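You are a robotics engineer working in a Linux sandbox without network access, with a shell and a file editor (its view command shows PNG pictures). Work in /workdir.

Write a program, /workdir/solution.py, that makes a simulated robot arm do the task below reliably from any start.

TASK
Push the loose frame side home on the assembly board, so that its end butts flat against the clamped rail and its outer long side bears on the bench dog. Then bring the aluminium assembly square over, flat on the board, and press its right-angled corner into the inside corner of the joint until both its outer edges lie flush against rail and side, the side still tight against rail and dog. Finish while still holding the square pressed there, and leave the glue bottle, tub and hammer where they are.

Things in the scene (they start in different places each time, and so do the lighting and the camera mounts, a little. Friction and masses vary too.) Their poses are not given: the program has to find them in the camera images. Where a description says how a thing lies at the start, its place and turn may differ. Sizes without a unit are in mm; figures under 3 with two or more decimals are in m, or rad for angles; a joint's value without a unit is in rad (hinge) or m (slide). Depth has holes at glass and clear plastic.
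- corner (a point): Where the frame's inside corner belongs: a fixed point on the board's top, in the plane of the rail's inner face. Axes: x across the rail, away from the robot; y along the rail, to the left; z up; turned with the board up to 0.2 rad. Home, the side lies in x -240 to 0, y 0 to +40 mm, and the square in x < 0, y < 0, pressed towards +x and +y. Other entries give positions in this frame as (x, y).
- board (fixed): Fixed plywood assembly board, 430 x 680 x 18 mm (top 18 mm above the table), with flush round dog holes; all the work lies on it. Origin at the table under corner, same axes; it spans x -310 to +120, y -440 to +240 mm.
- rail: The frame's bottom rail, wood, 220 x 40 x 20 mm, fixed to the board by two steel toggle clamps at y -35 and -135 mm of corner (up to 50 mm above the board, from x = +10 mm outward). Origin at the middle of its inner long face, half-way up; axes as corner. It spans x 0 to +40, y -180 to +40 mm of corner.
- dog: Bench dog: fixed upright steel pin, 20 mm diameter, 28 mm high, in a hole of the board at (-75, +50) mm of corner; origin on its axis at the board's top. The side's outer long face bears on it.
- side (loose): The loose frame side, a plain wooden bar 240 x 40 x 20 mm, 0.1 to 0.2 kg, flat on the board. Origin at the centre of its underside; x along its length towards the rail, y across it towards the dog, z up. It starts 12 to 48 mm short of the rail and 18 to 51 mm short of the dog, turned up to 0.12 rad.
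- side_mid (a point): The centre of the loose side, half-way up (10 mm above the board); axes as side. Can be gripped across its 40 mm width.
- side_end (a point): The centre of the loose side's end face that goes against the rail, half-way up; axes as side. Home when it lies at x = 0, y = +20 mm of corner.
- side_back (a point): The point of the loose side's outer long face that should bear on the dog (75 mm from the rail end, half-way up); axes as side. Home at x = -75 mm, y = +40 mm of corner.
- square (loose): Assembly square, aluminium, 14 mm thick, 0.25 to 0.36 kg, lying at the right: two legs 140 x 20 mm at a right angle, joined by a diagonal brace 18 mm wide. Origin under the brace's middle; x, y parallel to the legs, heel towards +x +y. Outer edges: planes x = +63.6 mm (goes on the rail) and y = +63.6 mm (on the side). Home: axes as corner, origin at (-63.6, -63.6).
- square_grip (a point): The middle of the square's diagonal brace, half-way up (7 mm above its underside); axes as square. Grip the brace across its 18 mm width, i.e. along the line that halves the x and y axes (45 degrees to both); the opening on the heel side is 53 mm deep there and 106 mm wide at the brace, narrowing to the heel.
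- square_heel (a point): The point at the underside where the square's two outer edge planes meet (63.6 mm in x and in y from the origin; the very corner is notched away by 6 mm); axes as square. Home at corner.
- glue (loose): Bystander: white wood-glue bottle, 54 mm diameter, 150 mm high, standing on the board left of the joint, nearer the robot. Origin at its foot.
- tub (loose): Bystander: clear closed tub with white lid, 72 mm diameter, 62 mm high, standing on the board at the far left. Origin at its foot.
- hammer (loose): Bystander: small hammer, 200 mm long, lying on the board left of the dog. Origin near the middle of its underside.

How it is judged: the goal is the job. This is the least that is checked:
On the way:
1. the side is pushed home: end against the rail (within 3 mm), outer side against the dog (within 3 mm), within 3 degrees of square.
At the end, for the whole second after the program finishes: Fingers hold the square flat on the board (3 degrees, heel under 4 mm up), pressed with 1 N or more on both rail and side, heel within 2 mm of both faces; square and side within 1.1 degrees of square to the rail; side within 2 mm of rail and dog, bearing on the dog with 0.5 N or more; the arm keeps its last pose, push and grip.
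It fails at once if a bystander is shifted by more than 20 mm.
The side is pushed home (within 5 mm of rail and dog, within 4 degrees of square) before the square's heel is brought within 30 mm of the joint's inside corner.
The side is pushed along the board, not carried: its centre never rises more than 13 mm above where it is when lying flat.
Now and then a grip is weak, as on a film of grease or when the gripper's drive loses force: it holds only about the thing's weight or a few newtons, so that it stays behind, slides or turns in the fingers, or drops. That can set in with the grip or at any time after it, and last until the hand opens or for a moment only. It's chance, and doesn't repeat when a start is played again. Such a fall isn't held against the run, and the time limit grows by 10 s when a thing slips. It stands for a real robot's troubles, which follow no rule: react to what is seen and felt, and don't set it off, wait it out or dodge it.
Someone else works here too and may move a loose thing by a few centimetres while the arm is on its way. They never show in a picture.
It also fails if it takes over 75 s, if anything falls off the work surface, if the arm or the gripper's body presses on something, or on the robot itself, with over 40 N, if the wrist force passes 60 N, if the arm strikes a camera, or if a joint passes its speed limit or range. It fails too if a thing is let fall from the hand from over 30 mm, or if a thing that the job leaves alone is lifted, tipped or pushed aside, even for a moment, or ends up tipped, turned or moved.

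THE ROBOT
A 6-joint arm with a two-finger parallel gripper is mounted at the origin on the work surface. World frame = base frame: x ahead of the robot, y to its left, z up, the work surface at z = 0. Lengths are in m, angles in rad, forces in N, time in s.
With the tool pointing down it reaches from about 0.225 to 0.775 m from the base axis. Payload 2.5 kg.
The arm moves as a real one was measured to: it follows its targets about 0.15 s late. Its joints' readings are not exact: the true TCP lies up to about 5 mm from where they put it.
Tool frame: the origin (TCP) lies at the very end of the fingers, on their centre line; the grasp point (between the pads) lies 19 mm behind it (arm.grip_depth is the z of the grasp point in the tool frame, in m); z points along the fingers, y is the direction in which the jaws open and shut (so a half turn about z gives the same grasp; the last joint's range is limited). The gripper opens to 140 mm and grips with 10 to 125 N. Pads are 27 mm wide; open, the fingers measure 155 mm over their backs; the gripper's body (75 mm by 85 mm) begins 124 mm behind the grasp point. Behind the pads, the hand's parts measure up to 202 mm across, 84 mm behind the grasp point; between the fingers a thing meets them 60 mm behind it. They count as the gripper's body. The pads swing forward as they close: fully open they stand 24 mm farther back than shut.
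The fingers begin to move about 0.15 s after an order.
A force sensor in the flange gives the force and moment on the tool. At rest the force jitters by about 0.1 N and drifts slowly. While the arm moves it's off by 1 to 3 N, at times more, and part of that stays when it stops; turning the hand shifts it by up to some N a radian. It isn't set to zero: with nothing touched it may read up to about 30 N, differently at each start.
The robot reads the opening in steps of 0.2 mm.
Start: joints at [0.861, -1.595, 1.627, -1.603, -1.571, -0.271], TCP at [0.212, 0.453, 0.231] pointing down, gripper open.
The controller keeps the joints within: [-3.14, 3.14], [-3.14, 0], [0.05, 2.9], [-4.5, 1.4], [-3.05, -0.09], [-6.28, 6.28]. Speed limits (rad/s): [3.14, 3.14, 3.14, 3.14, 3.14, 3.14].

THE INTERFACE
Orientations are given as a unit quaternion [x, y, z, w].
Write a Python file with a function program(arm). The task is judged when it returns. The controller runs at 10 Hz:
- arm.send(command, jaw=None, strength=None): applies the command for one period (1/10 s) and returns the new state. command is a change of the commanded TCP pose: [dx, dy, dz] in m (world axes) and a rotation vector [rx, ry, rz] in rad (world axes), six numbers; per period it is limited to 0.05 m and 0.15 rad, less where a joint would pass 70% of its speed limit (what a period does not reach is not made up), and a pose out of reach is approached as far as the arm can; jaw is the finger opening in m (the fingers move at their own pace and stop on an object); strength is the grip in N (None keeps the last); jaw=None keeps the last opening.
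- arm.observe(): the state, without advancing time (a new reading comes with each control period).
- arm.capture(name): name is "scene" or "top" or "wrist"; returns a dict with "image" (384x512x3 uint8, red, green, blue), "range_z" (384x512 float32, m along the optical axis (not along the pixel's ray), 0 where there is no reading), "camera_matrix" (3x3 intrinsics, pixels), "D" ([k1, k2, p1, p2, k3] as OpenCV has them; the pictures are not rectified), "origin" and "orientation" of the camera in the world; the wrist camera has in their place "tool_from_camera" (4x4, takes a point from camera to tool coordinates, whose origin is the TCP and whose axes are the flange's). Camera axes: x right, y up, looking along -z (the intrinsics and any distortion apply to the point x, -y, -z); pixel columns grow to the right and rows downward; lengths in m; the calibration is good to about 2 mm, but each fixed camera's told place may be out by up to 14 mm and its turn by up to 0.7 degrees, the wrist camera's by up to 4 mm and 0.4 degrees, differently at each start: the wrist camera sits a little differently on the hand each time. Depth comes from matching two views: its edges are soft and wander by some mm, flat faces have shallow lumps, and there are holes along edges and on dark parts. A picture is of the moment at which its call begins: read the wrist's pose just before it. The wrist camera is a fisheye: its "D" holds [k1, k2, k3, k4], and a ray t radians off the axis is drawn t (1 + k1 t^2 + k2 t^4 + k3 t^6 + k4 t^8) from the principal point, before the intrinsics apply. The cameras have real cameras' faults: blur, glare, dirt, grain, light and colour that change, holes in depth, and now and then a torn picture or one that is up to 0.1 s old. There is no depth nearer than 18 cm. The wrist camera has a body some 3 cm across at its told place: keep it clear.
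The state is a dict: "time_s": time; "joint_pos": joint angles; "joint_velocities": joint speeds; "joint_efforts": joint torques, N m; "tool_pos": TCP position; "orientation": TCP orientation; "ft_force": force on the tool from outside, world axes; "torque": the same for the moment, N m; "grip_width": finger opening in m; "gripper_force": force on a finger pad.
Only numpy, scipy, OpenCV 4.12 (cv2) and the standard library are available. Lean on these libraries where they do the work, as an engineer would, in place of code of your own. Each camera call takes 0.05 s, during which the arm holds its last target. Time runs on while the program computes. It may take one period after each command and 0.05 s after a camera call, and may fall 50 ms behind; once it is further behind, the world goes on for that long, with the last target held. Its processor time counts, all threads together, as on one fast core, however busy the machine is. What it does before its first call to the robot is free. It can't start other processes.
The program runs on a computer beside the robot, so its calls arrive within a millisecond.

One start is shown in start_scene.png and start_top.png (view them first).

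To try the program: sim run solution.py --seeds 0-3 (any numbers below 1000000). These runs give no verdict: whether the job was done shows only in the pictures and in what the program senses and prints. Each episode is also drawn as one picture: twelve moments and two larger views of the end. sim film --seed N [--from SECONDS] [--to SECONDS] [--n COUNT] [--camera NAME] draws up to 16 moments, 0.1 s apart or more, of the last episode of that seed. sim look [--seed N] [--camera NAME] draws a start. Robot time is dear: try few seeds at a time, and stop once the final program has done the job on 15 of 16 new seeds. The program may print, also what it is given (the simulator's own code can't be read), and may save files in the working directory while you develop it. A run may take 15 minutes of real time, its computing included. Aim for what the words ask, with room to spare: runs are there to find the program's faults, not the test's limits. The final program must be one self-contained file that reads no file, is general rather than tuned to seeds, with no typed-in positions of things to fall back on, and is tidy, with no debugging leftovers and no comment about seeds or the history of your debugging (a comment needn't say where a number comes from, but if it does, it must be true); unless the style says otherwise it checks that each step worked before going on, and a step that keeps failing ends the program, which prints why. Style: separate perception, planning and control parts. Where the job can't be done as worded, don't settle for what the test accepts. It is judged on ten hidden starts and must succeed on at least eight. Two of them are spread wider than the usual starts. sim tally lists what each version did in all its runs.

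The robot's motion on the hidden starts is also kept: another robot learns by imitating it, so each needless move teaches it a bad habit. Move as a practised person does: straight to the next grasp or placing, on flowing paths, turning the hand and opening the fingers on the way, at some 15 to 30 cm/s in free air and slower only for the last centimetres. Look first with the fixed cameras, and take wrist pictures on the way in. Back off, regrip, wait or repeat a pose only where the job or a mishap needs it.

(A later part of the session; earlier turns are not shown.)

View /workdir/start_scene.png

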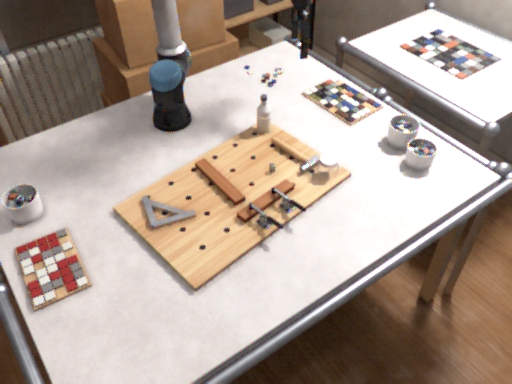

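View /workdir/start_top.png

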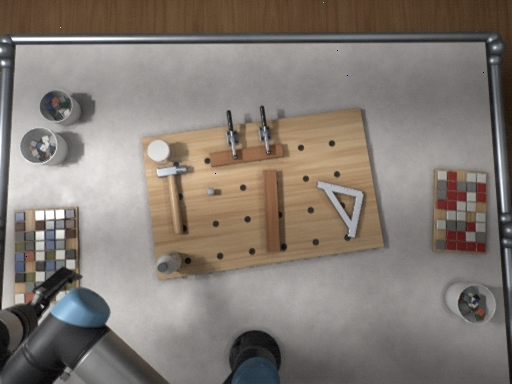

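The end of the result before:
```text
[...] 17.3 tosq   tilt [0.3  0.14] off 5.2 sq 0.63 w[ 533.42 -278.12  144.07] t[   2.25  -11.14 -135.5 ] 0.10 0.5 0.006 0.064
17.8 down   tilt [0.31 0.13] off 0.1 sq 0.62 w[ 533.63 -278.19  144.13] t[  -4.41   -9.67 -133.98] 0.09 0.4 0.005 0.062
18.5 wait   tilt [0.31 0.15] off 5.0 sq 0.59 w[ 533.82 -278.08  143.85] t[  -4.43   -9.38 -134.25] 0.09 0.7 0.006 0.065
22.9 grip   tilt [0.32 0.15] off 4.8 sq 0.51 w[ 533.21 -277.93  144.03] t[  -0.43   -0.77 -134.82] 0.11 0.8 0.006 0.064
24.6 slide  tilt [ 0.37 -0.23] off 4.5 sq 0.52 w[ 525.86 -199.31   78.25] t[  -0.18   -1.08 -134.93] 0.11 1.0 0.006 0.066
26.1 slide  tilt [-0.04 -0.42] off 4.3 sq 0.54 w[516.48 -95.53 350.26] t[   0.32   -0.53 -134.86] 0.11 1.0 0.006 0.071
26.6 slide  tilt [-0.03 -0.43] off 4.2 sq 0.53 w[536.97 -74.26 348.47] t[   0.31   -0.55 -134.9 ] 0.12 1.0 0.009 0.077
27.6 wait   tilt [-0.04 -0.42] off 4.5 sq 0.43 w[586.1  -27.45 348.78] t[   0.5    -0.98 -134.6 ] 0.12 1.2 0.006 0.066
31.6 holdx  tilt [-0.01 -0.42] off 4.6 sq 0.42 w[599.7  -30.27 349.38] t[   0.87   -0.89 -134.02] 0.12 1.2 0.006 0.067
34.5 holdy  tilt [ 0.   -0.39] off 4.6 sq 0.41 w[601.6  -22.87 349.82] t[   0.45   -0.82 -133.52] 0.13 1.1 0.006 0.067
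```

```bash
cd /workdir; cat > solution.py <<'E'
"""Slide the frame side home, then press the assembly square into the joint.

Perception fits the parts' known outlines to depth pictures: a fixed camera for
the first look, the wrist camera on the way. Planning makes smooth, timed paths.
Control follows them and closes the last millimetres by force. The job joins the
three, checks every step and grips again after a mishap.

Units are m, rad, N and s. A planar pose is (x, y, yaw); a hand pose is
(x, y, z, yaw), with the tool pointing down.
"""
import itertools
from dataclasses import dataclass

import cv2
import numpy as np
from scipy import interpolate, ndimage, optimize
from scipy.spatial.transform import Rotation

cv2.setNumThreads(1)


class Mishap(Exception):
    """A step did not work; the message says why."""


# ---------------------------------------------------------------- geometry

def rot(angle):
    c, s = np.cos(angle), np.sin(angle)
    return np.array([[c, -s], [s, c]])


def wrap(angle, period=2 * np.pi):
    return (angle + period / 2) % period - period / 2


def to_world(pose, points):
    return np.asarray(points) @ rot(pose[2]).T + pose[:2]


def to_local(pose, points):
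    return (np.asarray(points) - pose[:2]) @ rot(pose[2])


def compose(a, b):
    return np.r_[to_world(a, b[:2]), a[2] + b[2]]


def inverse(a):
    return np.r_[to_local(a, [0.0, 0.0]), -a[2]]


def relative(a, b):
    """Pose b in the frame of pose a."""
    return np.r_[to_local(a, b[:2]), wrap(b[2] - a[2])]


def near(a, b, distance, angle):
    return np.hypot(*(a[:2] - b[:2])) < distance and abs(wrap(a[2] - b[2])) < angle


def planar(hand_pose):
    return hand_pose[[0, 1, 3]]


def box(x0, x1, y0, y1):
    return np.array([[x0, y0], [x1, y0], [x1, y1], [x0, y1]])


class Shape:
    """An upright prism whose footprint is a union of convex polygons."""

    PAD = 0.04

    def __init__(self, polygons, height, cell=0.001):
        self.polygons, self.height, self.cell = polygons, height, cell
        corners = np.vstack(polygons)
        self.radius = np.linalg.norm(corners, axis=1).max()
        self.low = corners.min(0) - self.PAD
        size = np.ceil((corners.max(0) + self.PAD - self.low) / cell).astype(int)
        grid = self.low + np.moveaxis(np.indices(size), 0, -1) * cell
        fields, outline = [], []
        for polygon in polygons:
            edges = np.roll(polygon, -1, 0) - polygon
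            lengths = np.linalg.norm(edges, axis=1)
            normals = np.c_[edges[:, 1], -edges[:, 0]] / lengths[:, None]
            fields.append((grid @ normals.T - (polygon * normals).sum(1)).max(-1))
            outline += [np.linspace(p, p + e, int(n / 0.012) + 1, endpoint=False)
                        for p, e, n in zip(polygon, edges, lengths)]
        self.field = np.min(fields, 0)
        self.outline = np.vstack(outline)

    def distance(self, pose, points):
        """Signed distance of points from the footprint, good up to PAD."""
        cells = np.moveaxis((to_local(pose, points) - self.low) / self.cell, -1, 0)
        return ndimage.map_coordinates(self.field, cells, order=1, mode="nearest")


@dataclass(frozen=True, eq=False)
class Part:
    """A loose part and how it is handled."""
    name: str
    shape: Shape
    home: np.ndarray     # its pose in the corner frame when seated
    lead_in: np.ndarray  # the direction and length of its last stretch towards home
    grip_yaw: float      # the tool's yaw in the part's frame
    width: float         # between the pads
    opening: float       # of the jaws on the way down
    tip_height: float    # of the fingertips over the board when gripping


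# Fixed things are given in the corner frame, loose ones in their own.
BOARD_TOP = 0.018
BOTTLE_HEIGHT = 0.150
HEEL = 0.0636
BOARD = Shape([box(-0.31, 0.12, -0.44, 0.24)], BOARD_TOP, cell=0.002)
RAIL = Shape([box(0.0, 0.04, -0.18, 0.04)], 0.020)
DOG = Shape([np.array([rot(a) @ [0.01, 0] for a in np.arange(12) * np.pi / 6]) + [-0.075, 0.05]], 0.028)
JOINT = Shape(RAIL.polygons + [box(-0.24, 0.02, 0.0, 0.04)], 0.020)
SIDE = Part("side", Shape([box(-0.12, 0.12, -0.02, 0.02)], 0.020),
            home=np.array([-0.12, 0.02, 0.0]), lead_in=np.array([0.004, 0.02]),
            grip_yaw=0.0, width=0.040, opening=0.066, tip_height=0.006)
SQUARE = Part("square", Shape([box(HEEL - 0.14, HEEL - 0.006, HEEL - 0.02, HEEL),
                               box(HEEL - 0.02, HEEL, HEEL - 0.14, HEEL - 0.006),
                               box(-0.009, 0.009, -0.078, 0.078) @ rot(np.pi / 4).T], 0.014),
              home=np.array([-HEEL, -HEEL, 0.0]), lead_in=np.array([0.03, 0.03]),
              grip_yaw=-np.pi / 4, width=0.018, opening=0.046, tip_height=0.004)


# -------------------------------------------------------------- perception

FULL_TURN = np.arange(0, 2 * np.pi, 0.1)


def fan(middle, half_width, step=0.08):
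    count = int(half_width / step)
    return middle + step * np.arange(-count, count + 1)


@dataclass
class Fit:
    pose: np.ndarray
    score: float   # 1 for a shape seen whole and just as modelled, 0 for no evidence
    misfit: float  # rms error along its edges, as a share of its height

    def good(self, least_score):
        return self.score > least_score and self.misfit < 0.3


@dataclass
class View:
    """Depth points over a level floor."""
    xy: np.ndarray
    height: np.ndarray
    slant: np.ndarray  # how far each point's line of sight shifts in xy per unit of height
    blur: float        # half-width of an edge

    def only(self, keep):
        return View(self.xy[keep], self.height[keep], self.slant[keep], self.blur)

    def around(self, centre, reach):
        return self.only(np.abs(self.xy - centre).max(1) < reach)

    def sight_distance(self, shape, pose, levels=(0.5, 1.0)):
        """How far each line of sight passes the shape, between two shares of its height."""
        return np.minimum(*(
            shape.distance(pose, self.xy + self.slant * (level * shape.height - self.height)[:, None])
            for level in levels))

    def without(self, *things):
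        """The view with the given (shape, pose) pairs turned into floor."""
        view = self
        for shape, pose in things:
            gap = view.sight_distance(shape, pose, (0.0, 1.0))
            xy = view.xy + view.slant * ((gap < 0) * (shape.height - view.height))[:, None]
            view = View(xy, view.height * (gap > 0), view.slant * (gap > 0)[:, None], view.blur)
            view = view.only(np.abs(gap) > 1.5 * view.blur)
        return view

    def search(self, shape, centre, reach, yaws, cell=0.004):
        """The best coarse pose within reach of centre, and its score."""
        half = int((shape.radius + 0.012) / cell) + 1
        span = int(reach / cell) + half
        side = 2 * span + 1
        cells = np.round((self.xy - centre) / cell).astype(int) + span
        inside = ((cells >= 0) & (cells < side)).all(1)
        index = cells[inside] @ [side, 1]
        votes = np.clip(2 * self.height[inside] / shape.height - 1, -1, 1)
        raised = np.bincount(index, votes, side ** 2) / np.bincount(index, minlength=side ** 2).clip(1)
        raised = raised.reshape(side, side).astype(np.float32)
        grid = (np.moveaxis(np.indices((2 * half + 1,) * 2), 0, -1) - half) * cell
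        results = []
        for yaw in yaws:
            gap = shape.distance(np.array([0.0, 0.0, yaw]), grid)
            body, rim = gap < 0, (gap > 0.002) & (gap < 0.012)
            template = ((body / body.sum() - rim / rim.sum()) / 2).astype(np.float32)
            _, score, _, (j, i) = cv2.minMaxLoc(cv2.matchTemplate(raised, template, cv2.TM_CCORR))
            results.append((np.r_[centre + (np.array([i, j]) + half - span) * cell, yaw], score))
        return max(results, key=lambda result: result[1])

    def refine(self, shape, pose, turn=True):
        """Fit the shape's edges to the points; returns the pose and the misfit."""
        unit = np.array([0.001, 0.001, 0.01 * turn])
        for band in (0.012, 0.006):
            edge = self.only(np.abs(self.sight_distance(shape, pose)) < band + self.blur)
            if len(edge.xy) < 100:
                return pose, np.inf
            edge = edge.only(slice(None, None, 1 + len(edge.xy) // 2500))
            filled = np.clip(edge.height / shape.height, -0.2, 1.2)

            def errors(change):
                gap = edge.sight_distance(shape, pose + change * unit)
                return np.r_[0.5 - 0.5 * np.tanh(gap / self.blur) - filled, 0.05 * change]

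            result = optimize.least_squares(
                errors, np.zeros(3), jac=lambda x: optimize.approx_fprime(x, errors, 0.05),
                method="lm", max_nfev=8, ftol=1e-3)
            pose = pose + result.x * unit
        return pose, np.sqrt(np.mean(result.fun ** 2))

    def find(self, shape, centre, reach, yaws, cell=0.004):
        view = self.around(centre, reach + shape.radius + 0.02)
        pose, score = view.search(shape, centre, reach, yaws, cell)
        pose, misfit = view.refine(shape, pose, turn=len(yaws) > 1)
        return Fit(pose, score, misfit)


def level(points, eye, candidates):
    """Turn points about the camera until the main plane among the candidates is
    level. Returns them with z measured from that plane, and the plane's height."""
    sample = points[candidates]
    if len(sample) < 300:
        raise Mishap("the camera does not see the work")
    sample = sample[::1 + len(sample) // 3000]
    terms = np.c_[sample[:, :2], np.ones(len(sample))]
    triples = np.random.default_rng(0).integers(len(sample), size=(60, 3))
    planes = (np.linalg.pinv(terms[triples]) @ sample[triples, 2:])[..., 0]
    plane = planes[(np.abs(terms @ planes.T - sample[:, 2:]) < 0.003).sum(0).argmax()]
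    for _ in range(3):
        flat = np.abs(terms @ plane - sample[:, 2]) < 0.005
        plane = np.linalg.lstsq(terms[flat], sample[flat, 2], rcond=None)[0]
    turn = Rotation.from_rotvec([-plane[1], plane[0], 0]).as_matrix()
    floor = np.median((sample[flat] - eye) @ turn[2]) + eye[2]
    return (points - eye) @ turn.T + eye - [0, 0, floor], floor


class Cameras:
    """Takes depth pictures and turns them into views."""

    def __init__(self, arm):
        self.arm = arm
        self.rays = {}

    def shoot(self, name, step):
        """Every step-th pixel as a world point, which of them have depth, and the camera's place."""
        state = self.arm.observe()
        shot = self.arm.capture(name)
        depth = shot["range_z"][::step, ::step]
        if name not in self.rays:
            pixels = step * np.indices(depth.shape, float)[::-1].reshape(2, -1).T[:, None].copy()
            lens = cv2.fisheye if name == "wrist" else cv2
            x, y = lens.undistortPoints(pixels, shot["camera_matrix"], shot["D"])[:, 0].T
            self.rays[name] = np.c_[x, -y, -np.ones_like(x)]
        if name == "wrist":
            tool = Rotation.from_quat(state["orientation"]).as_matrix()
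            axes = tool @ shot["tool_from_camera"][:3, :3]
            eye = state["tool_pos"] + tool @ shot["tool_from_camera"][:3, 3]
        else:
            axes, eye = Rotation.from_quat(shot["orientation"]).as_matrix(), shot["origin"]
        return (self.rays[name] * depth.reshape(-1, 1)) @ axes.T + eye, depth > 0, eye

    @staticmethod
    def view(points, eye, floor, blur):
        slant = (eye[:2] - points[:, :2]) / (eye[2] - floor - points[:, 2:])
        return View(points[:, :2], points[:, 2], slant, blur)

    def overhead(self):
        """The table in front of the robot, from the top camera."""
        points, valid, eye = self.shoot("top", 1)
        points = points[valid.ravel() & (points[:, 0] > 0.1) & (np.hypot(*points[:, :2].T) < 1.0)]
        points, floor = level(points, eye, np.abs(points[:, 2]) < 0.05)
        return self.view(points, eye, floor, blur=0.003)

    def wrist(self, corner, tool, opening):
        """The low things on the board from the wrist camera, and the board's apparent height."""
        points, valid, eye = self.shoot("wrist", 2)
        on_board = valid.ravel() & (BOARD.distance(corner, points[:, :2]) < -0.005)
        points, floor = level(points, eye, on_board)
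        tall = ndimage.binary_dilation(valid & (points[:, 2] > 0.026).reshape(valid.shape), iterations=2)
        along, across = np.abs(to_local(tool, points[:, :2])).T
        fingers = (along < 0.02) & (np.abs(across - opening / 2 - 0.008) < 0.012)
        keep = valid.ravel() & ~tall.ravel() & ~fingers
        return self.view(points[keep], eye, floor, blur=0.0012), floor


@dataclass
class Survey:
    """What the top camera shows. Loose parts are placed in the corner frame."""
    corner: np.ndarray
    parts: dict
    tall: np.ndarray  # xy of whatever stands higher than the hand travels


def above_board(table, corner):
    """Cut a view of the table down to the board and measure heights from its top."""
    view = table.only(BOARD.distance(corner, table.xy) < 0.03)
    view.height = view.height - np.median(view.height[BOARD.distance(corner, view.xy) < -0.01])
    return view


def find_side(board, corner):
    """Look for the side anywhere to the right of the dog."""
    view = board.only(board.height < 0.032).without((RAIL, corner), (DOG, corner))
    return view.find(SIDE.shape, to_world(corner, [-0.15, -0.12]), 0.17, fan(corner[2], 0.7))


def survey(table):
    low = table.only(table.height < 0.06)
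    outline = low.find(BOARD, np.median(low.xy, 0), 0.45, fan(0.0, 0.5, 0.04), cell=0.008)
    if outline.score < 0.4:
        raise Mishap("the board is not to be seen")
    corner = table.only(table.height < 0.026).refine(BOARD, outline.pose)[0]
    board = above_board(table, corner)
    side = find_side(board, corner)
    rest = board.only(board.height < 0.032).without((RAIL, corner), (SIDE.shape, side.pose))
    square = rest.find(SQUARE.shape, to_world(corner, [-0.1, -0.22]), 0.23, FULL_TURN)
    fits = {SIDE: side, SQUARE: square}
    for part, fit in fits.items():
        if not fit.good(0.4):
            raise Mishap(f"the {part.name} is not to be seen")
    tall = board.xy[(board.height > 0.075) & (board.height < BOTTLE_HEIGHT + 0.02)]
    return Survey(corner, {part: relative(corner, fit.pose) for part, fit in fits.items()}, tall)


class Track:
    """A pose estimate that one torn or late picture cannot upset."""

    def __init__(self, guess):
        self.pose = np.array(guess)
        self.sightings = []

    def add(self, pose):
        self.sightings.append(np.r_[pose[:2], self.pose[2] + wrap(pose[2] - self.pose[2])])
        recent = self.sightings[-3:]
        self.pose = np.median(recent, 0) if len(recent) == 3 else recent[-1]

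    @property
    def sure(self):
        """Whether the newest sighting is borne out by another."""
        return any(near(self.sightings[-1], other, 0.004, 0.04) for other in self.sightings[-3:-1])


# ---------------------------------------------------------------- planning

PERIOD = 0.1
TURN_RATE = 1.3
ACCELERATION = 0.6
YAW_LIMIT = 5.0    # keeps the last joint in its range
HOVER = 0.085      # height of the way's top over a grip; clears clamps, dog and tub
SEAT_GAP = 0.003   # what a slide leaves for the force control to close


def timed(curve, speed, start_speed, end_speed):
    """Sample a dense curve of hand poses once a period: gentle in bends, slow at the end."""
    steps = np.diff(curve, axis=0) * [1, 1, 1, speed / TURN_RATE]
    lengths = np.linalg.norm(steps, axis=1) + 1e-9
    along = np.r_[0, np.cumsum(lengths)]
    bend = np.linalg.norm(np.diff(steps / lengths[:, None], axis=0), axis=1) / lengths[1:]
    limit = np.r_[start_speed, np.sqrt(1.5 * ACCELERATION / (bend + 1e-9)), end_speed]
    limit = np.minimum(limit, np.minimum(speed, end_speed + 3.0 * (along[-1] - along)))
    reachable = limit ** 2 + 2 * ACCELERATION * np.abs(along[:, None] - along)
    speeds = np.sqrt(reachable.min(1))
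    times = np.r_[0, np.cumsum(2 * lengths / (speeds[1:] + speeds[:-1]))]
    ticks = np.linspace(0, times[-1], int(times[-1] / PERIOD) + 2)[1:]
    return interpolate.make_interp_spline(times, curve, k=1)(ticks)


def spline(controls, count=120):
    """A smooth curve from the first control point to the last."""
    degree = min(3, len(controls) - 1)
    knots = np.r_[[0] * degree, np.linspace(0, 1, len(controls) - degree + 1), [1] * degree]
    return interpolate.BSpline(knots, np.array(controls), degree)(np.linspace(0, 1, count))


def plan_grip(part, pose, yaw_now, others):
    """The tool's planar pose in the part's frame."""
    if part is SQUARE:
        flips = [part.grip_yaw, part.grip_yaw + np.pi]
        return np.array([0.0, 0.0, min(flips, key=lambda yaw: abs(wrap(pose[2] + yaw - yaw_now)))])
    # The side is taken with the camera facing the rail, at its middle if the fingers have room.
    reach = part.opening / 2 + 0.008
    fingers = np.array(list(itertools.product((-0.014, 0, 0.014), (-reach, reach))))
    for shift in (0.0, -0.03, -0.06):
        points = to_world(pose, fingers + [shift, 0])
        if all(shape.distance(place, points).min() > 0.005 for shape, place in others):
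            return np.array([shift, 0.0, part.grip_yaw])
    raise Mishap("there is no room for the fingers beside the side")


def hand_pose(pose, z, yaw_now):
    """A planar pose as a hand pose, by the shortest turn the last joint allows."""
    yaw = yaw_now + wrap(pose[2] - yaw_now)
    return np.r_[pose[:2], z, yaw if abs(yaw) < YAW_LIMIT else wrap(yaw)]


def plan_reach(start, velocity, goal, tall):
    """An arch from start to goal, upright at its low ends and clear of tall things."""
    up = np.array([0, 0, 1, 0])
    span = np.hypot(*(goal - start)[:2])
    hover = goal[2] + np.clip(0.045 + 0.4 * span, 0, HOVER)
    leave = [start]
    if np.any(velocity):
        leave.append(start + 0.1 * velocity)
    if start[2] < goal[2] + 0.03:
        leave += [start + up * (hover - start[2]) * share for share in (0.5, 1.0)]
    top = goal + up * (hover - goal[2])
    for rise in np.arange(0, 0.3, 0.015):
        middle = 0.35 * leave[-1] + 0.65 * top + up * rise
        curve = spline(leave + [middle, top + up * rise / 3, (top + goal) / 2, goal])
        gap = np.linalg.norm(curve[:, None, :2] - tall, axis=2).min(1, initial=np.inf)
        # The fingers must pass over a tall thing; the wider hand above them may pass lower.
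        needed = BOARD_TOP + BOTTLE_HEIGHT + np.interp(gap, [0.075, 0.125, 0.135], [0.025, -0.04, -0.2])
        if np.all(curve[:, 2] > needed):
            return timed(curve, 0.28, np.linalg.norm(velocity[:3]), 0.025)
    raise Mishap("a tall thing stands in the hand's way")


def plan_slide(part, start, held, corner, obstacles):
    """The shortest clear way to slide a held part to just short of home.
    start is the hand's pose and held the part's pose in the tool frame."""
    begin = relative(corner, compose(planar(start), held))
    end = part.home - [SEAT_GAP, SEAT_GAP, 0]
    span = np.hypot(*(end - begin)[:2])
    entry = end[:2] - part.lead_in * min(1.0, span / 0.08)

    def way(detour, turning, turn, count):
        xy = spline([begin[:2], (begin[:2] + entry) / 2 - detour, entry, end[:2]], count)
        share = np.interp(np.linspace(0, 1, count), turning, [0, 1])
        return np.c_[to_world(corner, xy), corner[2] + begin[2] + turn * share ** 2 * (3 - 2 * share)]

    def room(poses):
        c, s = np.cos(poses[:, 2:]), np.sin(poses[:, 2:])
        x, y = part.shape.outline.T
        points = np.stack([c * x - s * y, s * x + c * y], -1) + poses[:, None, :2]
        return np.min([shape.distance(pose, points).min(1) for shape, pose in obstacles], 0)

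    def length(poses):
        return np.linalg.norm(np.diff(poses, axis=0) * [1, 1, 0.15], axis=1)

    def clear(poses):
        along = np.r_[0, np.cumsum(length(poses))]
        have = room(poses)
        need = np.minimum(have[0] + 0.05 * along, have[-1] + 0.05 * (along[-1] - along))
        on_board = BOARD.distance(corner, poses[:, :2])
        return (np.all(have > np.minimum(need, 0.012) - 0.001)
                and on_board.max() < max(on_board[0], -0.035) + 0.001)

    detours = sorted(itertools.product((0, 0.05, 0.1, 0.16, 0.24), (0, 0.05, 0.1, 0.16)), key=sum)
    turns = [-begin[2]] + [np.copysign(2 * np.pi, begin[2]) - begin[2]] * (part is SQUARE)
    for turn, detour, turning in itertools.product(turns, detours, [(0, 0.7), (0, 0.45), (0.25, 0.75)]):
        if abs(start[3] + turn) < YAW_LIMIT and clear(way(detour, turning, turn, 40)):
            tools = np.array([compose(pose, inverse(held)) for pose in way(detour, turning, turn, 120)])
            yaws = tools[:, 2] - tools[0, 2] + start[3]
            return timed(np.c_[tools[:, :2], np.full(len(tools), start[2]), yaws], 0.2, 0.0, 0.012)
    raise Mishap(f"there is no clear way to slide the {part.name} home")


class Course:
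    """A timed path whose end may be corrected while it is followed."""

    def __init__(self, poses):
        self.poses = poses
        self.goal = poses[-1]
        self.shift = np.zeros(4)
        self.tick = 0

    @property
    def done(self):
        return self.tick == len(self.poses)

    def advance(self):
        share = max(0.35, 1 / (len(self.poses) - self.tick))
        self.shift = self.shift + share * (self.goal - self.poses[-1] - self.shift)
        self.tick += 1
        return self.poses[self.tick - 1] + self.shift


# ----------------------------------------------------------------- control

GRIP_FORCE = 50.0
BUMP_FORCE = 15.0


class Hand:
    """Moves the tool, works the jaws and feels contact."""

    def __init__(self, arm):
        self.arm = arm
        self.state = arm.observe()
        self.target = self.measured(0.0)
        self.velocity = np.zeros(4)
        self.bias = np.zeros((2, 3))  # of force and moment, in tool axes
        self.readings = []
        self.gripped = None           # the jaws' opening on the held part
        self.weak_ticks = 0

    def measured(self, yaw_near):
        axes = Rotation.from_quat(self.state["orientation"]).as_matrix()
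        return np.r_[self.state["tool_pos"], yaw_near + wrap(np.arctan2(axes[1, 0], axes[0, 0]) - yaw_near)]

    @property
    def pose(self):
        return self.measured(self.target[3])

    @property
    def wrench(self):
        """Force and moment on the tool since the last tare, in world axes."""
        return Rotation.from_quat(self.state["orientation"]).apply(self.readings[-1] - self.bias)

    def tare(self, sideways_only=False):
        bias = np.median(self.readings[-4:], 0)
        if sideways_only:
            bias[0, 2] = self.bias[0, 2]
        self.bias = bias

    def move(self, target, jaw=None):
        """Go to a hand pose in one period."""
        change = target - self.target
        change[:3] *= min(1.0, 0.045 / (np.linalg.norm(change[:3]) + 1e-12))
        change[3] = np.clip(change[3], -0.145, 0.145)
        self.state = self.arm.send([*change[:3], 0.0, 0.0, change[3]], jaw=jaw, strength=GRIP_FORCE)
        self.target = self.target + change
        self.velocity = change / PERIOD
        tool = Rotation.from_quat(self.state["orientation"])
        self.readings.append(tool.apply([self.state["ft_force"], self.state["torque"]], inverse=True))

    def slide(self, target):
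        """Move a held part in the plane, keeping it lightly on the board."""
        lift = self.wrench[0, 2]
        z = self.target[2] + np.clip(0.00004 * (lift - np.clip(lift, 0.0, 2.0)), -0.0001, 0.0005)
        self.move(np.r_[target[:2], z, target[3]])
        self.weak_ticks = self.weak_ticks + 1 if self.state["gripper_force"] < 0.3 * GRIP_FORCE else 0
        if self.weak_ticks > 1 or abs(self.state["grip_width"] - self.gripped) > 0.0025:
            raise Mishap("the grip gave way")

    def grip(self, width):
        for _ in range(10):
            before = self.state["grip_width"]
            self.move(self.target, jaw=0.0)
            closed = self.state["grip_width"]
            if self.state["gripper_force"] > 0.5 * GRIP_FORCE and abs(closed - before) < 0.001:
                break
        self.gripped, self.weak_ticks = closed, 0
        if not -0.006 < closed - width < 0.002:
            raise Mishap(f"the fingers closed to {closed * 1000:.0f} mm, not {width * 1000:.0f} mm")
        if self.state["gripper_force"] < 0.5 * GRIP_FORCE:
            raise Mishap("the grip is weak")

    def let_go(self, width):
        """Take the push off and open the fingers just clear of the part."""
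        relaxed = self.pose
        self.move(relaxed, jaw=width + 0.014)
        for _ in range(6):
            self.move(relaxed)
            if self.state["grip_width"] > width + 0.004:
                break
        self.gripped = None

    def press(self, yaw, wanted, align, settle):
        """Push a held part until the wanted forces along the x and y axes of a frame
        turned by yaw have held for settle periods. An axis with a force of zero only
        gives way. With align, the hand also turns until the part bears evenly."""
        axes, start = rot(yaw), self.target
        wanted = np.array(wanted)
        steady = 0
        for _ in range(50):
            force, moment = self.wrench
            push = -force[:2] @ axes
            error = np.where(wanted > 0, wanted - push, np.minimum(0.0, 3.0 - push))
            twist = moment[2] if align else 0.0
            steady = steady + 1 if np.all(np.abs(error) < 2.0) and abs(twist) < 0.3 else 0
            if steady >= settle:
                return
            # The arm is about twice as stiff along x, away from its base, as along y.
            step = np.clip(error * [0.000035, 0.00007], -0.0006, 0.0006)
            self.slide(self.target + np.r_[axes @ step, 0.0, 0.004 * (twist - np.clip(twist, -0.1, 0.1))])
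            travel = self.target - start
            if np.abs(travel[:2] @ axes).max() > 0.012 or abs(travel[3]) > 0.04:
                raise Mishap("the push met no firm stop")
        raise Mishap("the push did not settle")


# ----------------------------------------------------------------- the job

ATTEMPTS = 4


class Job:
    def __init__(self, arm):
        self.hand = Hand(arm)
        self.cameras = Cameras(arm)
        self.first_look = self.look_from_above()
        self.corner = self.first_look.corner   # as the wrist camera sees it, once it has
        self.places = dict(self.first_look.parts)
        self.rail_yaws = []
        self.floors = []
        self.side_home = False

    def run(self):
        failures = {SIDE: 0, SQUARE: 0}
        while True:
            part = SQUARE if self.side_home else SIDE
            try:
                held = self.take(part)
                if part is SQUARE:
                    self.check_side_from_above()
                self.seat(part, self.bring(part, held))
                if part is SQUARE:
                    return
                self.hand.let_go(part.width)
                self.side_home = True
            except Mishap as mishap:
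                failures[part] += 1
                if failures[part] == ATTEMPTS:
                    raise Mishap(f"{ATTEMPTS} tries at the {part.name} failed, the last because {mishap}")
                print(f"{part.name}: {mishap}; trying again")
                if self.hand.gripped is not None:
                    self.hand.let_go(part.width)

    # Looking

    def look_from_above(self):
        for attempt in range(1, ATTEMPTS + 1):
            try:
                return survey(self.cameras.overhead())
            except Mishap:
                if attempt == ATTEMPTS:
                    raise

    def check_side_from_above(self):
        corner = self.first_look.corner
        for _ in range(2):
            fit = find_side(above_board(self.cameras.overhead(), corner), corner)
            place = relative(corner, fit.pose)
            if not fit.good(0.5) or near(place, SIDE.home, 0.007, 0.05):
                return
        self.places[SIDE], self.side_home = place, False
        raise Mishap("the side is no longer home")

    def look(self):
        view, floor = self.cameras.wrist(self.corner, planar(self.hand.pose), self.hand.state["grip_width"])
        self.floors.append(floor)
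        return view

    def world(self, part):
        return compose(self.corner, self.places[part])

    def others(self, part):
        other = SQUARE if part is SIDE else SIDE
        return [(RAIL, self.corner), (DOG, self.corner), (other.shape, self.world(other))]

    def sight_rail(self, view):
        """Place the corner by the rail, if enough of it shows."""
        fit = view.find(RAIL, self.corner[:2], 0.04, fan(self.corner[2], 0.03, 0.025))
        if fit.good(0.5):
            self.rail_yaws.append(fit.pose[2])
            self.corner = np.r_[fit.pose[:2], np.median(self.rail_yaws)]

    def sight_part(self, view, part, guess, reach, yaws):
        view = view.around(guess[:2], reach + part.shape.radius + 0.02)
        return view.without(*self.others(part)).find(part.shape, guess[:2], reach, yaws)

    def look_around(self, part):
        """Rise for a wide view of a part that is not where it was."""
        hand = self.hand
        above = np.r_[hand.target[:2], BOARD_TOP + 0.2, hand.target[3]]
        for pose in timed(spline([hand.target, above]), 0.28, 0.0, 0.05):
            hand.move(pose)
        guess = self.world(part)
        yaws = FULL_TURN if part is SQUARE else fan(self.corner[2], 0.7)
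        fit = self.sight_part(self.look(), part, guess, 0.15, yaws)
        if fit.good(0.35):
            self.places[part] = relative(self.corner, fit.pose)

    # Acting

    def grip_pose(self, part, pose, grip):
        # The arm's and the wrist camera's heights are both a little off: go between them.
        seen = np.median(self.floors[-5:]) if self.floors else BOARD_TOP
        z = 0.4 * BOARD_TOP + 0.6 * seen + part.tip_height
        return hand_pose(compose(pose, grip), z, self.hand.target[3])

    def take(self, part):
        """Reach for a part, watching it on the way in, and grip it. Returns its pose in the tool frame."""
        hand, tall = self.hand, self.first_look.tall
        track = Track(self.world(part))
        grip = plan_grip(part, track.pose, hand.target[3], self.others(part))
        goal = self.grip_pose(part, track.pose, grip)
        course = Course(plan_reach(hand.target, np.zeros(4), goal, tall))
        over_part = part.shape.height + 0.006
        since_look = replans = 0
        while not course.done:
            clear = hand.pose[2] - BOARD_TOP > over_part
            hand.move(course.advance(), jaw=part.opening if clear else None)
            since_look += 1
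            height = hand.target[2] - BOARD_TOP
            if clear:
                hand.tare()
            elif hand.velocity[2] < 0 and hand.wrench[0, 2] > 8.0:
                hand.move(hand.pose + [0, 0, 0.005, 0])
                raise Mishap("the fingers landed on something")
            in_view = np.hypot(*(hand.pose - course.goal)[:2]) < 0.07
            if in_view and height > over_part and since_look >= (2 if track.sure else 1):
                since_look = 0
                view = self.look()
                if part is SIDE:
                    self.sight_rail(view)
                fit = self.sight_part(view, part, track.pose, 0.07, fan(track.pose[2], 0.6))
                if fit.good(0.3):
                    track.add(fit.pose)
                    self.places[part] = relative(self.corner, track.pose)
                    goal = self.grip_pose(part, track.pose, grip)
                    slack = 0.005 + 0.2 * max(0.0, height - over_part)
                    if near(planar(goal), planar(course.goal), slack, 10 * slack):
                        course.goal = goal
                    else:
                        replans += 1
                        if replans > ATTEMPTS:
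                            raise Mishap("it does not stay in one place")
                        grip = plan_grip(part, track.pose, hand.target[3], self.others(part))
                        goal = self.grip_pose(part, track.pose, grip)
                        course = Course(plan_reach(hand.target, hand.velocity, goal, tall))
            if hand.velocity[2] < 0 and height <= over_part and not track.sure:
                self.look_around(part)
                raise Mishap("the wrist camera lost sight of it")
        hand.grip(part.width)
        # Closing centres the part and turns it in line with the pads; only its place along them is kept.
        return np.r_[relative(planar(hand.pose), track.pose)[0], 0.0, -grip[2]]

    def sight_held(self, view, part, held):
        """The held part's pose in the tool frame, or None if it does not show."""
        tool = planar(self.hand.pose)
        guess = compose(tool, held)
        fit = self.sight_part(view, part, guess, 0.04, fan(guess[2], 0.1))
        return relative(tool, fit.pose) if fit.good(0.2) else None

    def bring(self, part, held):
        """Slide the held part to just short of home. Returns its pose in the tool frame."""
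        hand = self.hand
        if near(self.places[part], part.home, 0.005, 0.02):
            return held
        course = Course(plan_slide(part, hand.target, held, self.corner, self.others(part)))
        in_hand, corner = Track(held), Track(self.corner)
        stop = part.home - [SEAT_GAP, SEAT_GAP, 0]
        since_look = 0
        while not course.done:
            try:
                hand.slide(course.advance())
            finally:
                self.places[part] = relative(self.corner, compose(planar(hand.pose), in_hand.pose))
            if np.hypot(*hand.wrench[0, :2]) > BUMP_FORCE:
                raise Mishap("it ran into something")
            left = np.hypot(*(hand.pose - course.goal)[:2])
            closing_in = left < 0.07 and abs(hand.pose[3] - course.goal[3]) < 0.3
            if left > 0.008:
                hand.tare(sideways_only=True) if left < 0.03 else None
            since_look += 1
            if left < 0.006 or since_look < (2 if closing_in else 4):
                continue
            since_look = 0
            view = self.look()
            seen = self.sight_held(view, part, in_hand.pose)
            if seen is not None:
                in_hand.add(seen)
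                if len(in_hand.sightings) > 1 and not any(
                        near(pose, held, 0.008, 0.06) for pose in in_hand.sightings[-2:]):
                    self.places[part] = relative(self.corner, compose(planar(hand.pose), seen))
                    raise Mishap("it slid in the fingers")
            if closing_in:
                view = view.without((part.shape, compose(planar(hand.pose), in_hand.pose)), (DOG, self.corner))
                fit = view.find(RAIL if part is SIDE else JOINT, self.corner[:2], 0.02, [self.corner[2]])
                if fit.good(0.15):
                    corner.add(fit.pose)
                    self.corner = corner.pose
            tool = compose(compose(self.corner, stop), inverse(in_hand.pose))
            course.goal = hand_pose(tool, course.goal[2], course.goal[3])
        return in_hand.pose

    def seat(self, part, held):
        """Bear the part to the left, then slide it along that stop until it butts on the rail.
        Each push outweighs the friction of the other, so that both stops are really met."""
        hand, yaw = self.hand, self.corner[2]
        square = part is SQUARE
        try:
            hand.press(yaw, [0.0, 7.0], align=False, settle=1)
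            hand.press(yaw, [13.0, 8.0 if square else 5.0], align=square, settle=5 if square else 2)
        finally:
            self.places[part] = relative(self.corner, compose(planar(hand.pose), held))
        if not near(self.places[part], part.home, 0.006, 0.05):
            raise Mishap("it stopped away from home")
        self.places[part] = part.home


def program(arm):
    try:
        Job(arm).run()
        print("Done: the square is pressed into the joint.")
    except Mishap as mishap:
        print(f"Stopped: {mishap}.")
E
cat > devtail.py <<'E'


# ---- dev wrapper
import pickle, time as _t
_prog = program
class _Arm:
    def __init__(s, a): s.a=a; s.log=[]; s.shots=[]; s.ev=[]; s.grip_depth=a.grip_depth; s.job=None
    def observe(s): return s.a.observe()
    def send(s, c, jaw=None, strength=None):
        r=s.a.send(c,jaw=jaw,strength=strength)
        import sys
        f=sys._getframe(1); tags=[]
        while f and len(tags)<4: tags.append(f.f_code.co_name); f=f.f_back
        h=sys._getframe(1).f_locals.get('self')
        s.log.append(('/'.join(t for t in tags[1:] if t not in('run','program','slide')),np.array(c),jaw,r,h.bias.copy() if h else None)); return r
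    def capture(s,n):
        st=s.a.observe(); c=s.a.capture(n); s.shots.append((n,st,c)); return c
def program(arm):
    A=_Arm(arm); _find=View.find
    names={id(BOARD):'board',id(RAIL):'rail',id(JOINT):'joint',id(SIDE.shape):'side',id(SQUARE.shape):'square'}
    def find(self,shape,*a,**k):
        r=_find(self,shape,*a,**k); A.ev.append((len(A.shots)-1,names[id(shape)],r.pose,r.score,r.misfit)); return r
    View.find=find
    _init=Job.__init__
    def init(self,a): A.job=self; _init(self,a)
    Job.__init__=init
    try: _prog(A)
    finally:
        View.find=_find; Job.__init__=_init
        T=arm.observe()['time_s']
        A.capture('wrist'); A.capture('top')
        j=A.job; key=int(abs(A.shots[0][2]['origin'][0]*1e7))%100000
        w=j.hand.wrench; ax=rot(j.corner[2])
        print(f"key {key} T {T:.1f} push {np.round(-w[0,:2]@ax,1)} Fz {w[0,2]:.1f} Mz {w[1,2]:.2f} start",[np.round(p*[1e3,1e3,57.3]).tolist() for p in j.first_look.parts.values()])
        pickle.dump(dict(log=A.log,shots=A.shots,ev=A.ev,corner=j.corner,first=j.first_look.corner),open(f'/workdir/logs/{key}.pkl','wb'))
E
cat > show.py <<'E'
import sys,pickle,numpy as np
from solution import *
np.set_printoptions(precision=1,suppress=True,linewidth=220,floatmode='fixed')
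d=pickle.load(open(f'logs/{sys.argv[1]}.pkl','rb'));c=d['corner'];u=np.array([1e3,1e3,57.3])
t0,t1=(float(sys.argv[2]),float(sys.argv[3])) if len(sys.argv)>3 else (0,99)
def pl(s):
    M=Rotation.from_quat(s['orientation']).as_matrix();return np.r_[s['tool_pos'][:2],np.arctan2(M[1,0],M[0,0])]
L=[]
for tag,cmd,jaw,s,b in d['log']:
    R=Rotation.from_quat(s['orientation']);w=np.array([s['ft_force'],s['torque']])-R.apply(b)
    L.append((s['time_s'],0,f"{tag:11} {relative(c,pl(s))*u} z{s['tool_pos'][2]*1e3:.1f} v{np.linalg.norm(cmd[:3])*1e4:.0f} w{cmd[5]*10:.2f} F{np.r_[w[0,:2]@rot(c[2]),w[0,2]]} M{w[1,2]:.2f} j{s['grip_width']*1e3:.1f} g{s['gripper_force']:.0f}"))
for i,n,p,sc,m in d['ev']:
    cam,s,_=d['shots'][i]
    L.append((s['time_s'],1,f"     {cam} {n} {relative(c,p)*u} "+(f"tool{relative(pl(s),p)*u}" if n in('side','square') else '')+f" s{sc:.2f} m{m:.2f}"))
for t,k,x in sorted(L,key=lambda r:r[:2]):
    if t0<=t<=t1 and (k or 'fits' not in sys.argv):print(f"{t:.2f}",x)
E
cat > t2.py <<'E'
from solution import *
import pickle,glob,time
np.set_printoptions(precision=1,suppress=True,linewidth=200)
u=np.array([1e3,1e3,57.3])
class A:
    def observe(s):return d['state']
    def capture(s,n):return d[k]
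for f in sorted(glob.glob('data/g*.pkl')):
    d=pickle.load(open(f,'rb'))
    for k in('top','top2'):
        t=time.time();r=survey(Cameras(A()).overhead());t=time.time()-t
        c=r.corner;side=compose(c,r.parts[SIDE]);sq=compose(c,r.parts[SQUARE])
        st=np.r_[d['state']['tool_pos'],1.13]
        p=plan_reach(st,np.zeros(4),hand_pose(side,.024,1.13),r.tall)
        g=plan_grip(SQUARE,sq,c[2],[]);t1=time.time()
        q=plan_slide(SQUARE,hand_pose(compose(sq,g),.022,c[2]),inverse(g),c,[(RAIL,c),(DOG,c),(SIDE.shape,compose(c,SIDE.home))])
        print(f[5:],c*u,*[p*u for p in r.parts.values()],len(r.tall),f"{t:.2f}",len(p),p[:,2].max().round(3),len(q),f"{time.time()-t1:.3f}")
E
OMP_NUM_THREADS=1 python3 t2.py
```

```text
g0.pkl [685.6  29.  -11.6] [-161.8  -96.3    3. ] [ -76.7 -330.8  154.5] 295 0.22 33 0.23 38 0.003
g0.pkl [685.3  28.  -11.5] [-163.3  -96.5    2.7] [ -77.1 -329.4  153.3] 288 0.21 33 0.23 38 0.003
g22208.pkl [649.3 115.3 -10.1] [-165.1  -66.4   -4.8] [ -53.5 -236.5 -156.8] 294 0.21 30 0.23 38 0.011
g22208.pkl [650.9 115.9 -10.1] [-165.4  -66.7   -4.4] [ -53.1 -237.5 -157.4] 290 0.21 30 0.23 39 0.011
g36314.pkl [690.1 -10.5  -5.3] [-172.5  -89.5   -6.3] [ -10.3 -286.9 -161.1] 260 0.20 35 0.231 38 0.016
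g36314.pkl [689.6 -11.5  -5.5] [-172.1  -88.5   -6. ] [  -9.2 -285.8 -160.8] 238 0.20 35 0.231 41 0.017
g43092.pkl [615.2  58.7  -6. ] [-173.9 -129.     4.1] [ -45.4 -282.9   37.1] 276 0.21 32 0.231 21 0.004
g43092.pkl [615.4  58.8  -5.9] [-175.3 -129.3    4.3] [ -45.6 -283.2   37.6] 283 0.21 32 0.231 21 0.004
g54541.pkl [586.9 149.6   6.3] [-157.8  -67.4   -1.9] [-112.9 -298.    43.8] 303 0.20 29 0.231 22 0.002
g54541.pkl [585.9 149.7   6.2] [-157.7  -67.9   -1.1] [-112.2 -299.4   43.5] 293 0.20 29 0.231 22 0.002
g656.pkl [643.7 131.    1.9] [-158.2  -39.    -4.4] [-177.9 -315.5   -0.9] 273 0.20 30 0.231 22 0.002
g656.pkl [643.9 130.9   2. ] [-158.4  -39.1   -5. ] [-177.9 -315.5   -1. ] 273 0.20 30 0.231 22 0.002
g72605.pkl [705.2 -15.5  -2.5] [-164.8  -58.    -2.5] [-200.9 -218.5  137.6] 249 0.20 35 0.231 32 0.002
g72605.pkl [705.4 -14.9  -2.5] [-165.1  -57.8   -2.2] [-200.8 -218.6  137.2] 263 0.20 35 0.231 32 0.002
g79667.pkl [657.8 -34.8  -9.4] [-170.2  -17.7   -5.9] [ -24.4 -340.3  104.5] 248 0.21 34 0.233 32 0.006
g79667.pkl [658.4 -34.9  -9.5] [-169.2  -18.1   -6.4] [ -24.4 -340.1  104.9] 258 0.21 34 0.233 32 0.006
g95242.pkl [620.9  38.3  10.3] [-151.3  -14.5   -1.5] [-175.3 -223.2   59.2] 254 0.21 32 0.233 22 0.002
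g95242.pkl [621.1  37.8  10.4] [-152.8  -13.6   -1.8] [-175.2 -221.8   60.3] 261 0.21 32 0.233 22 0.002
```

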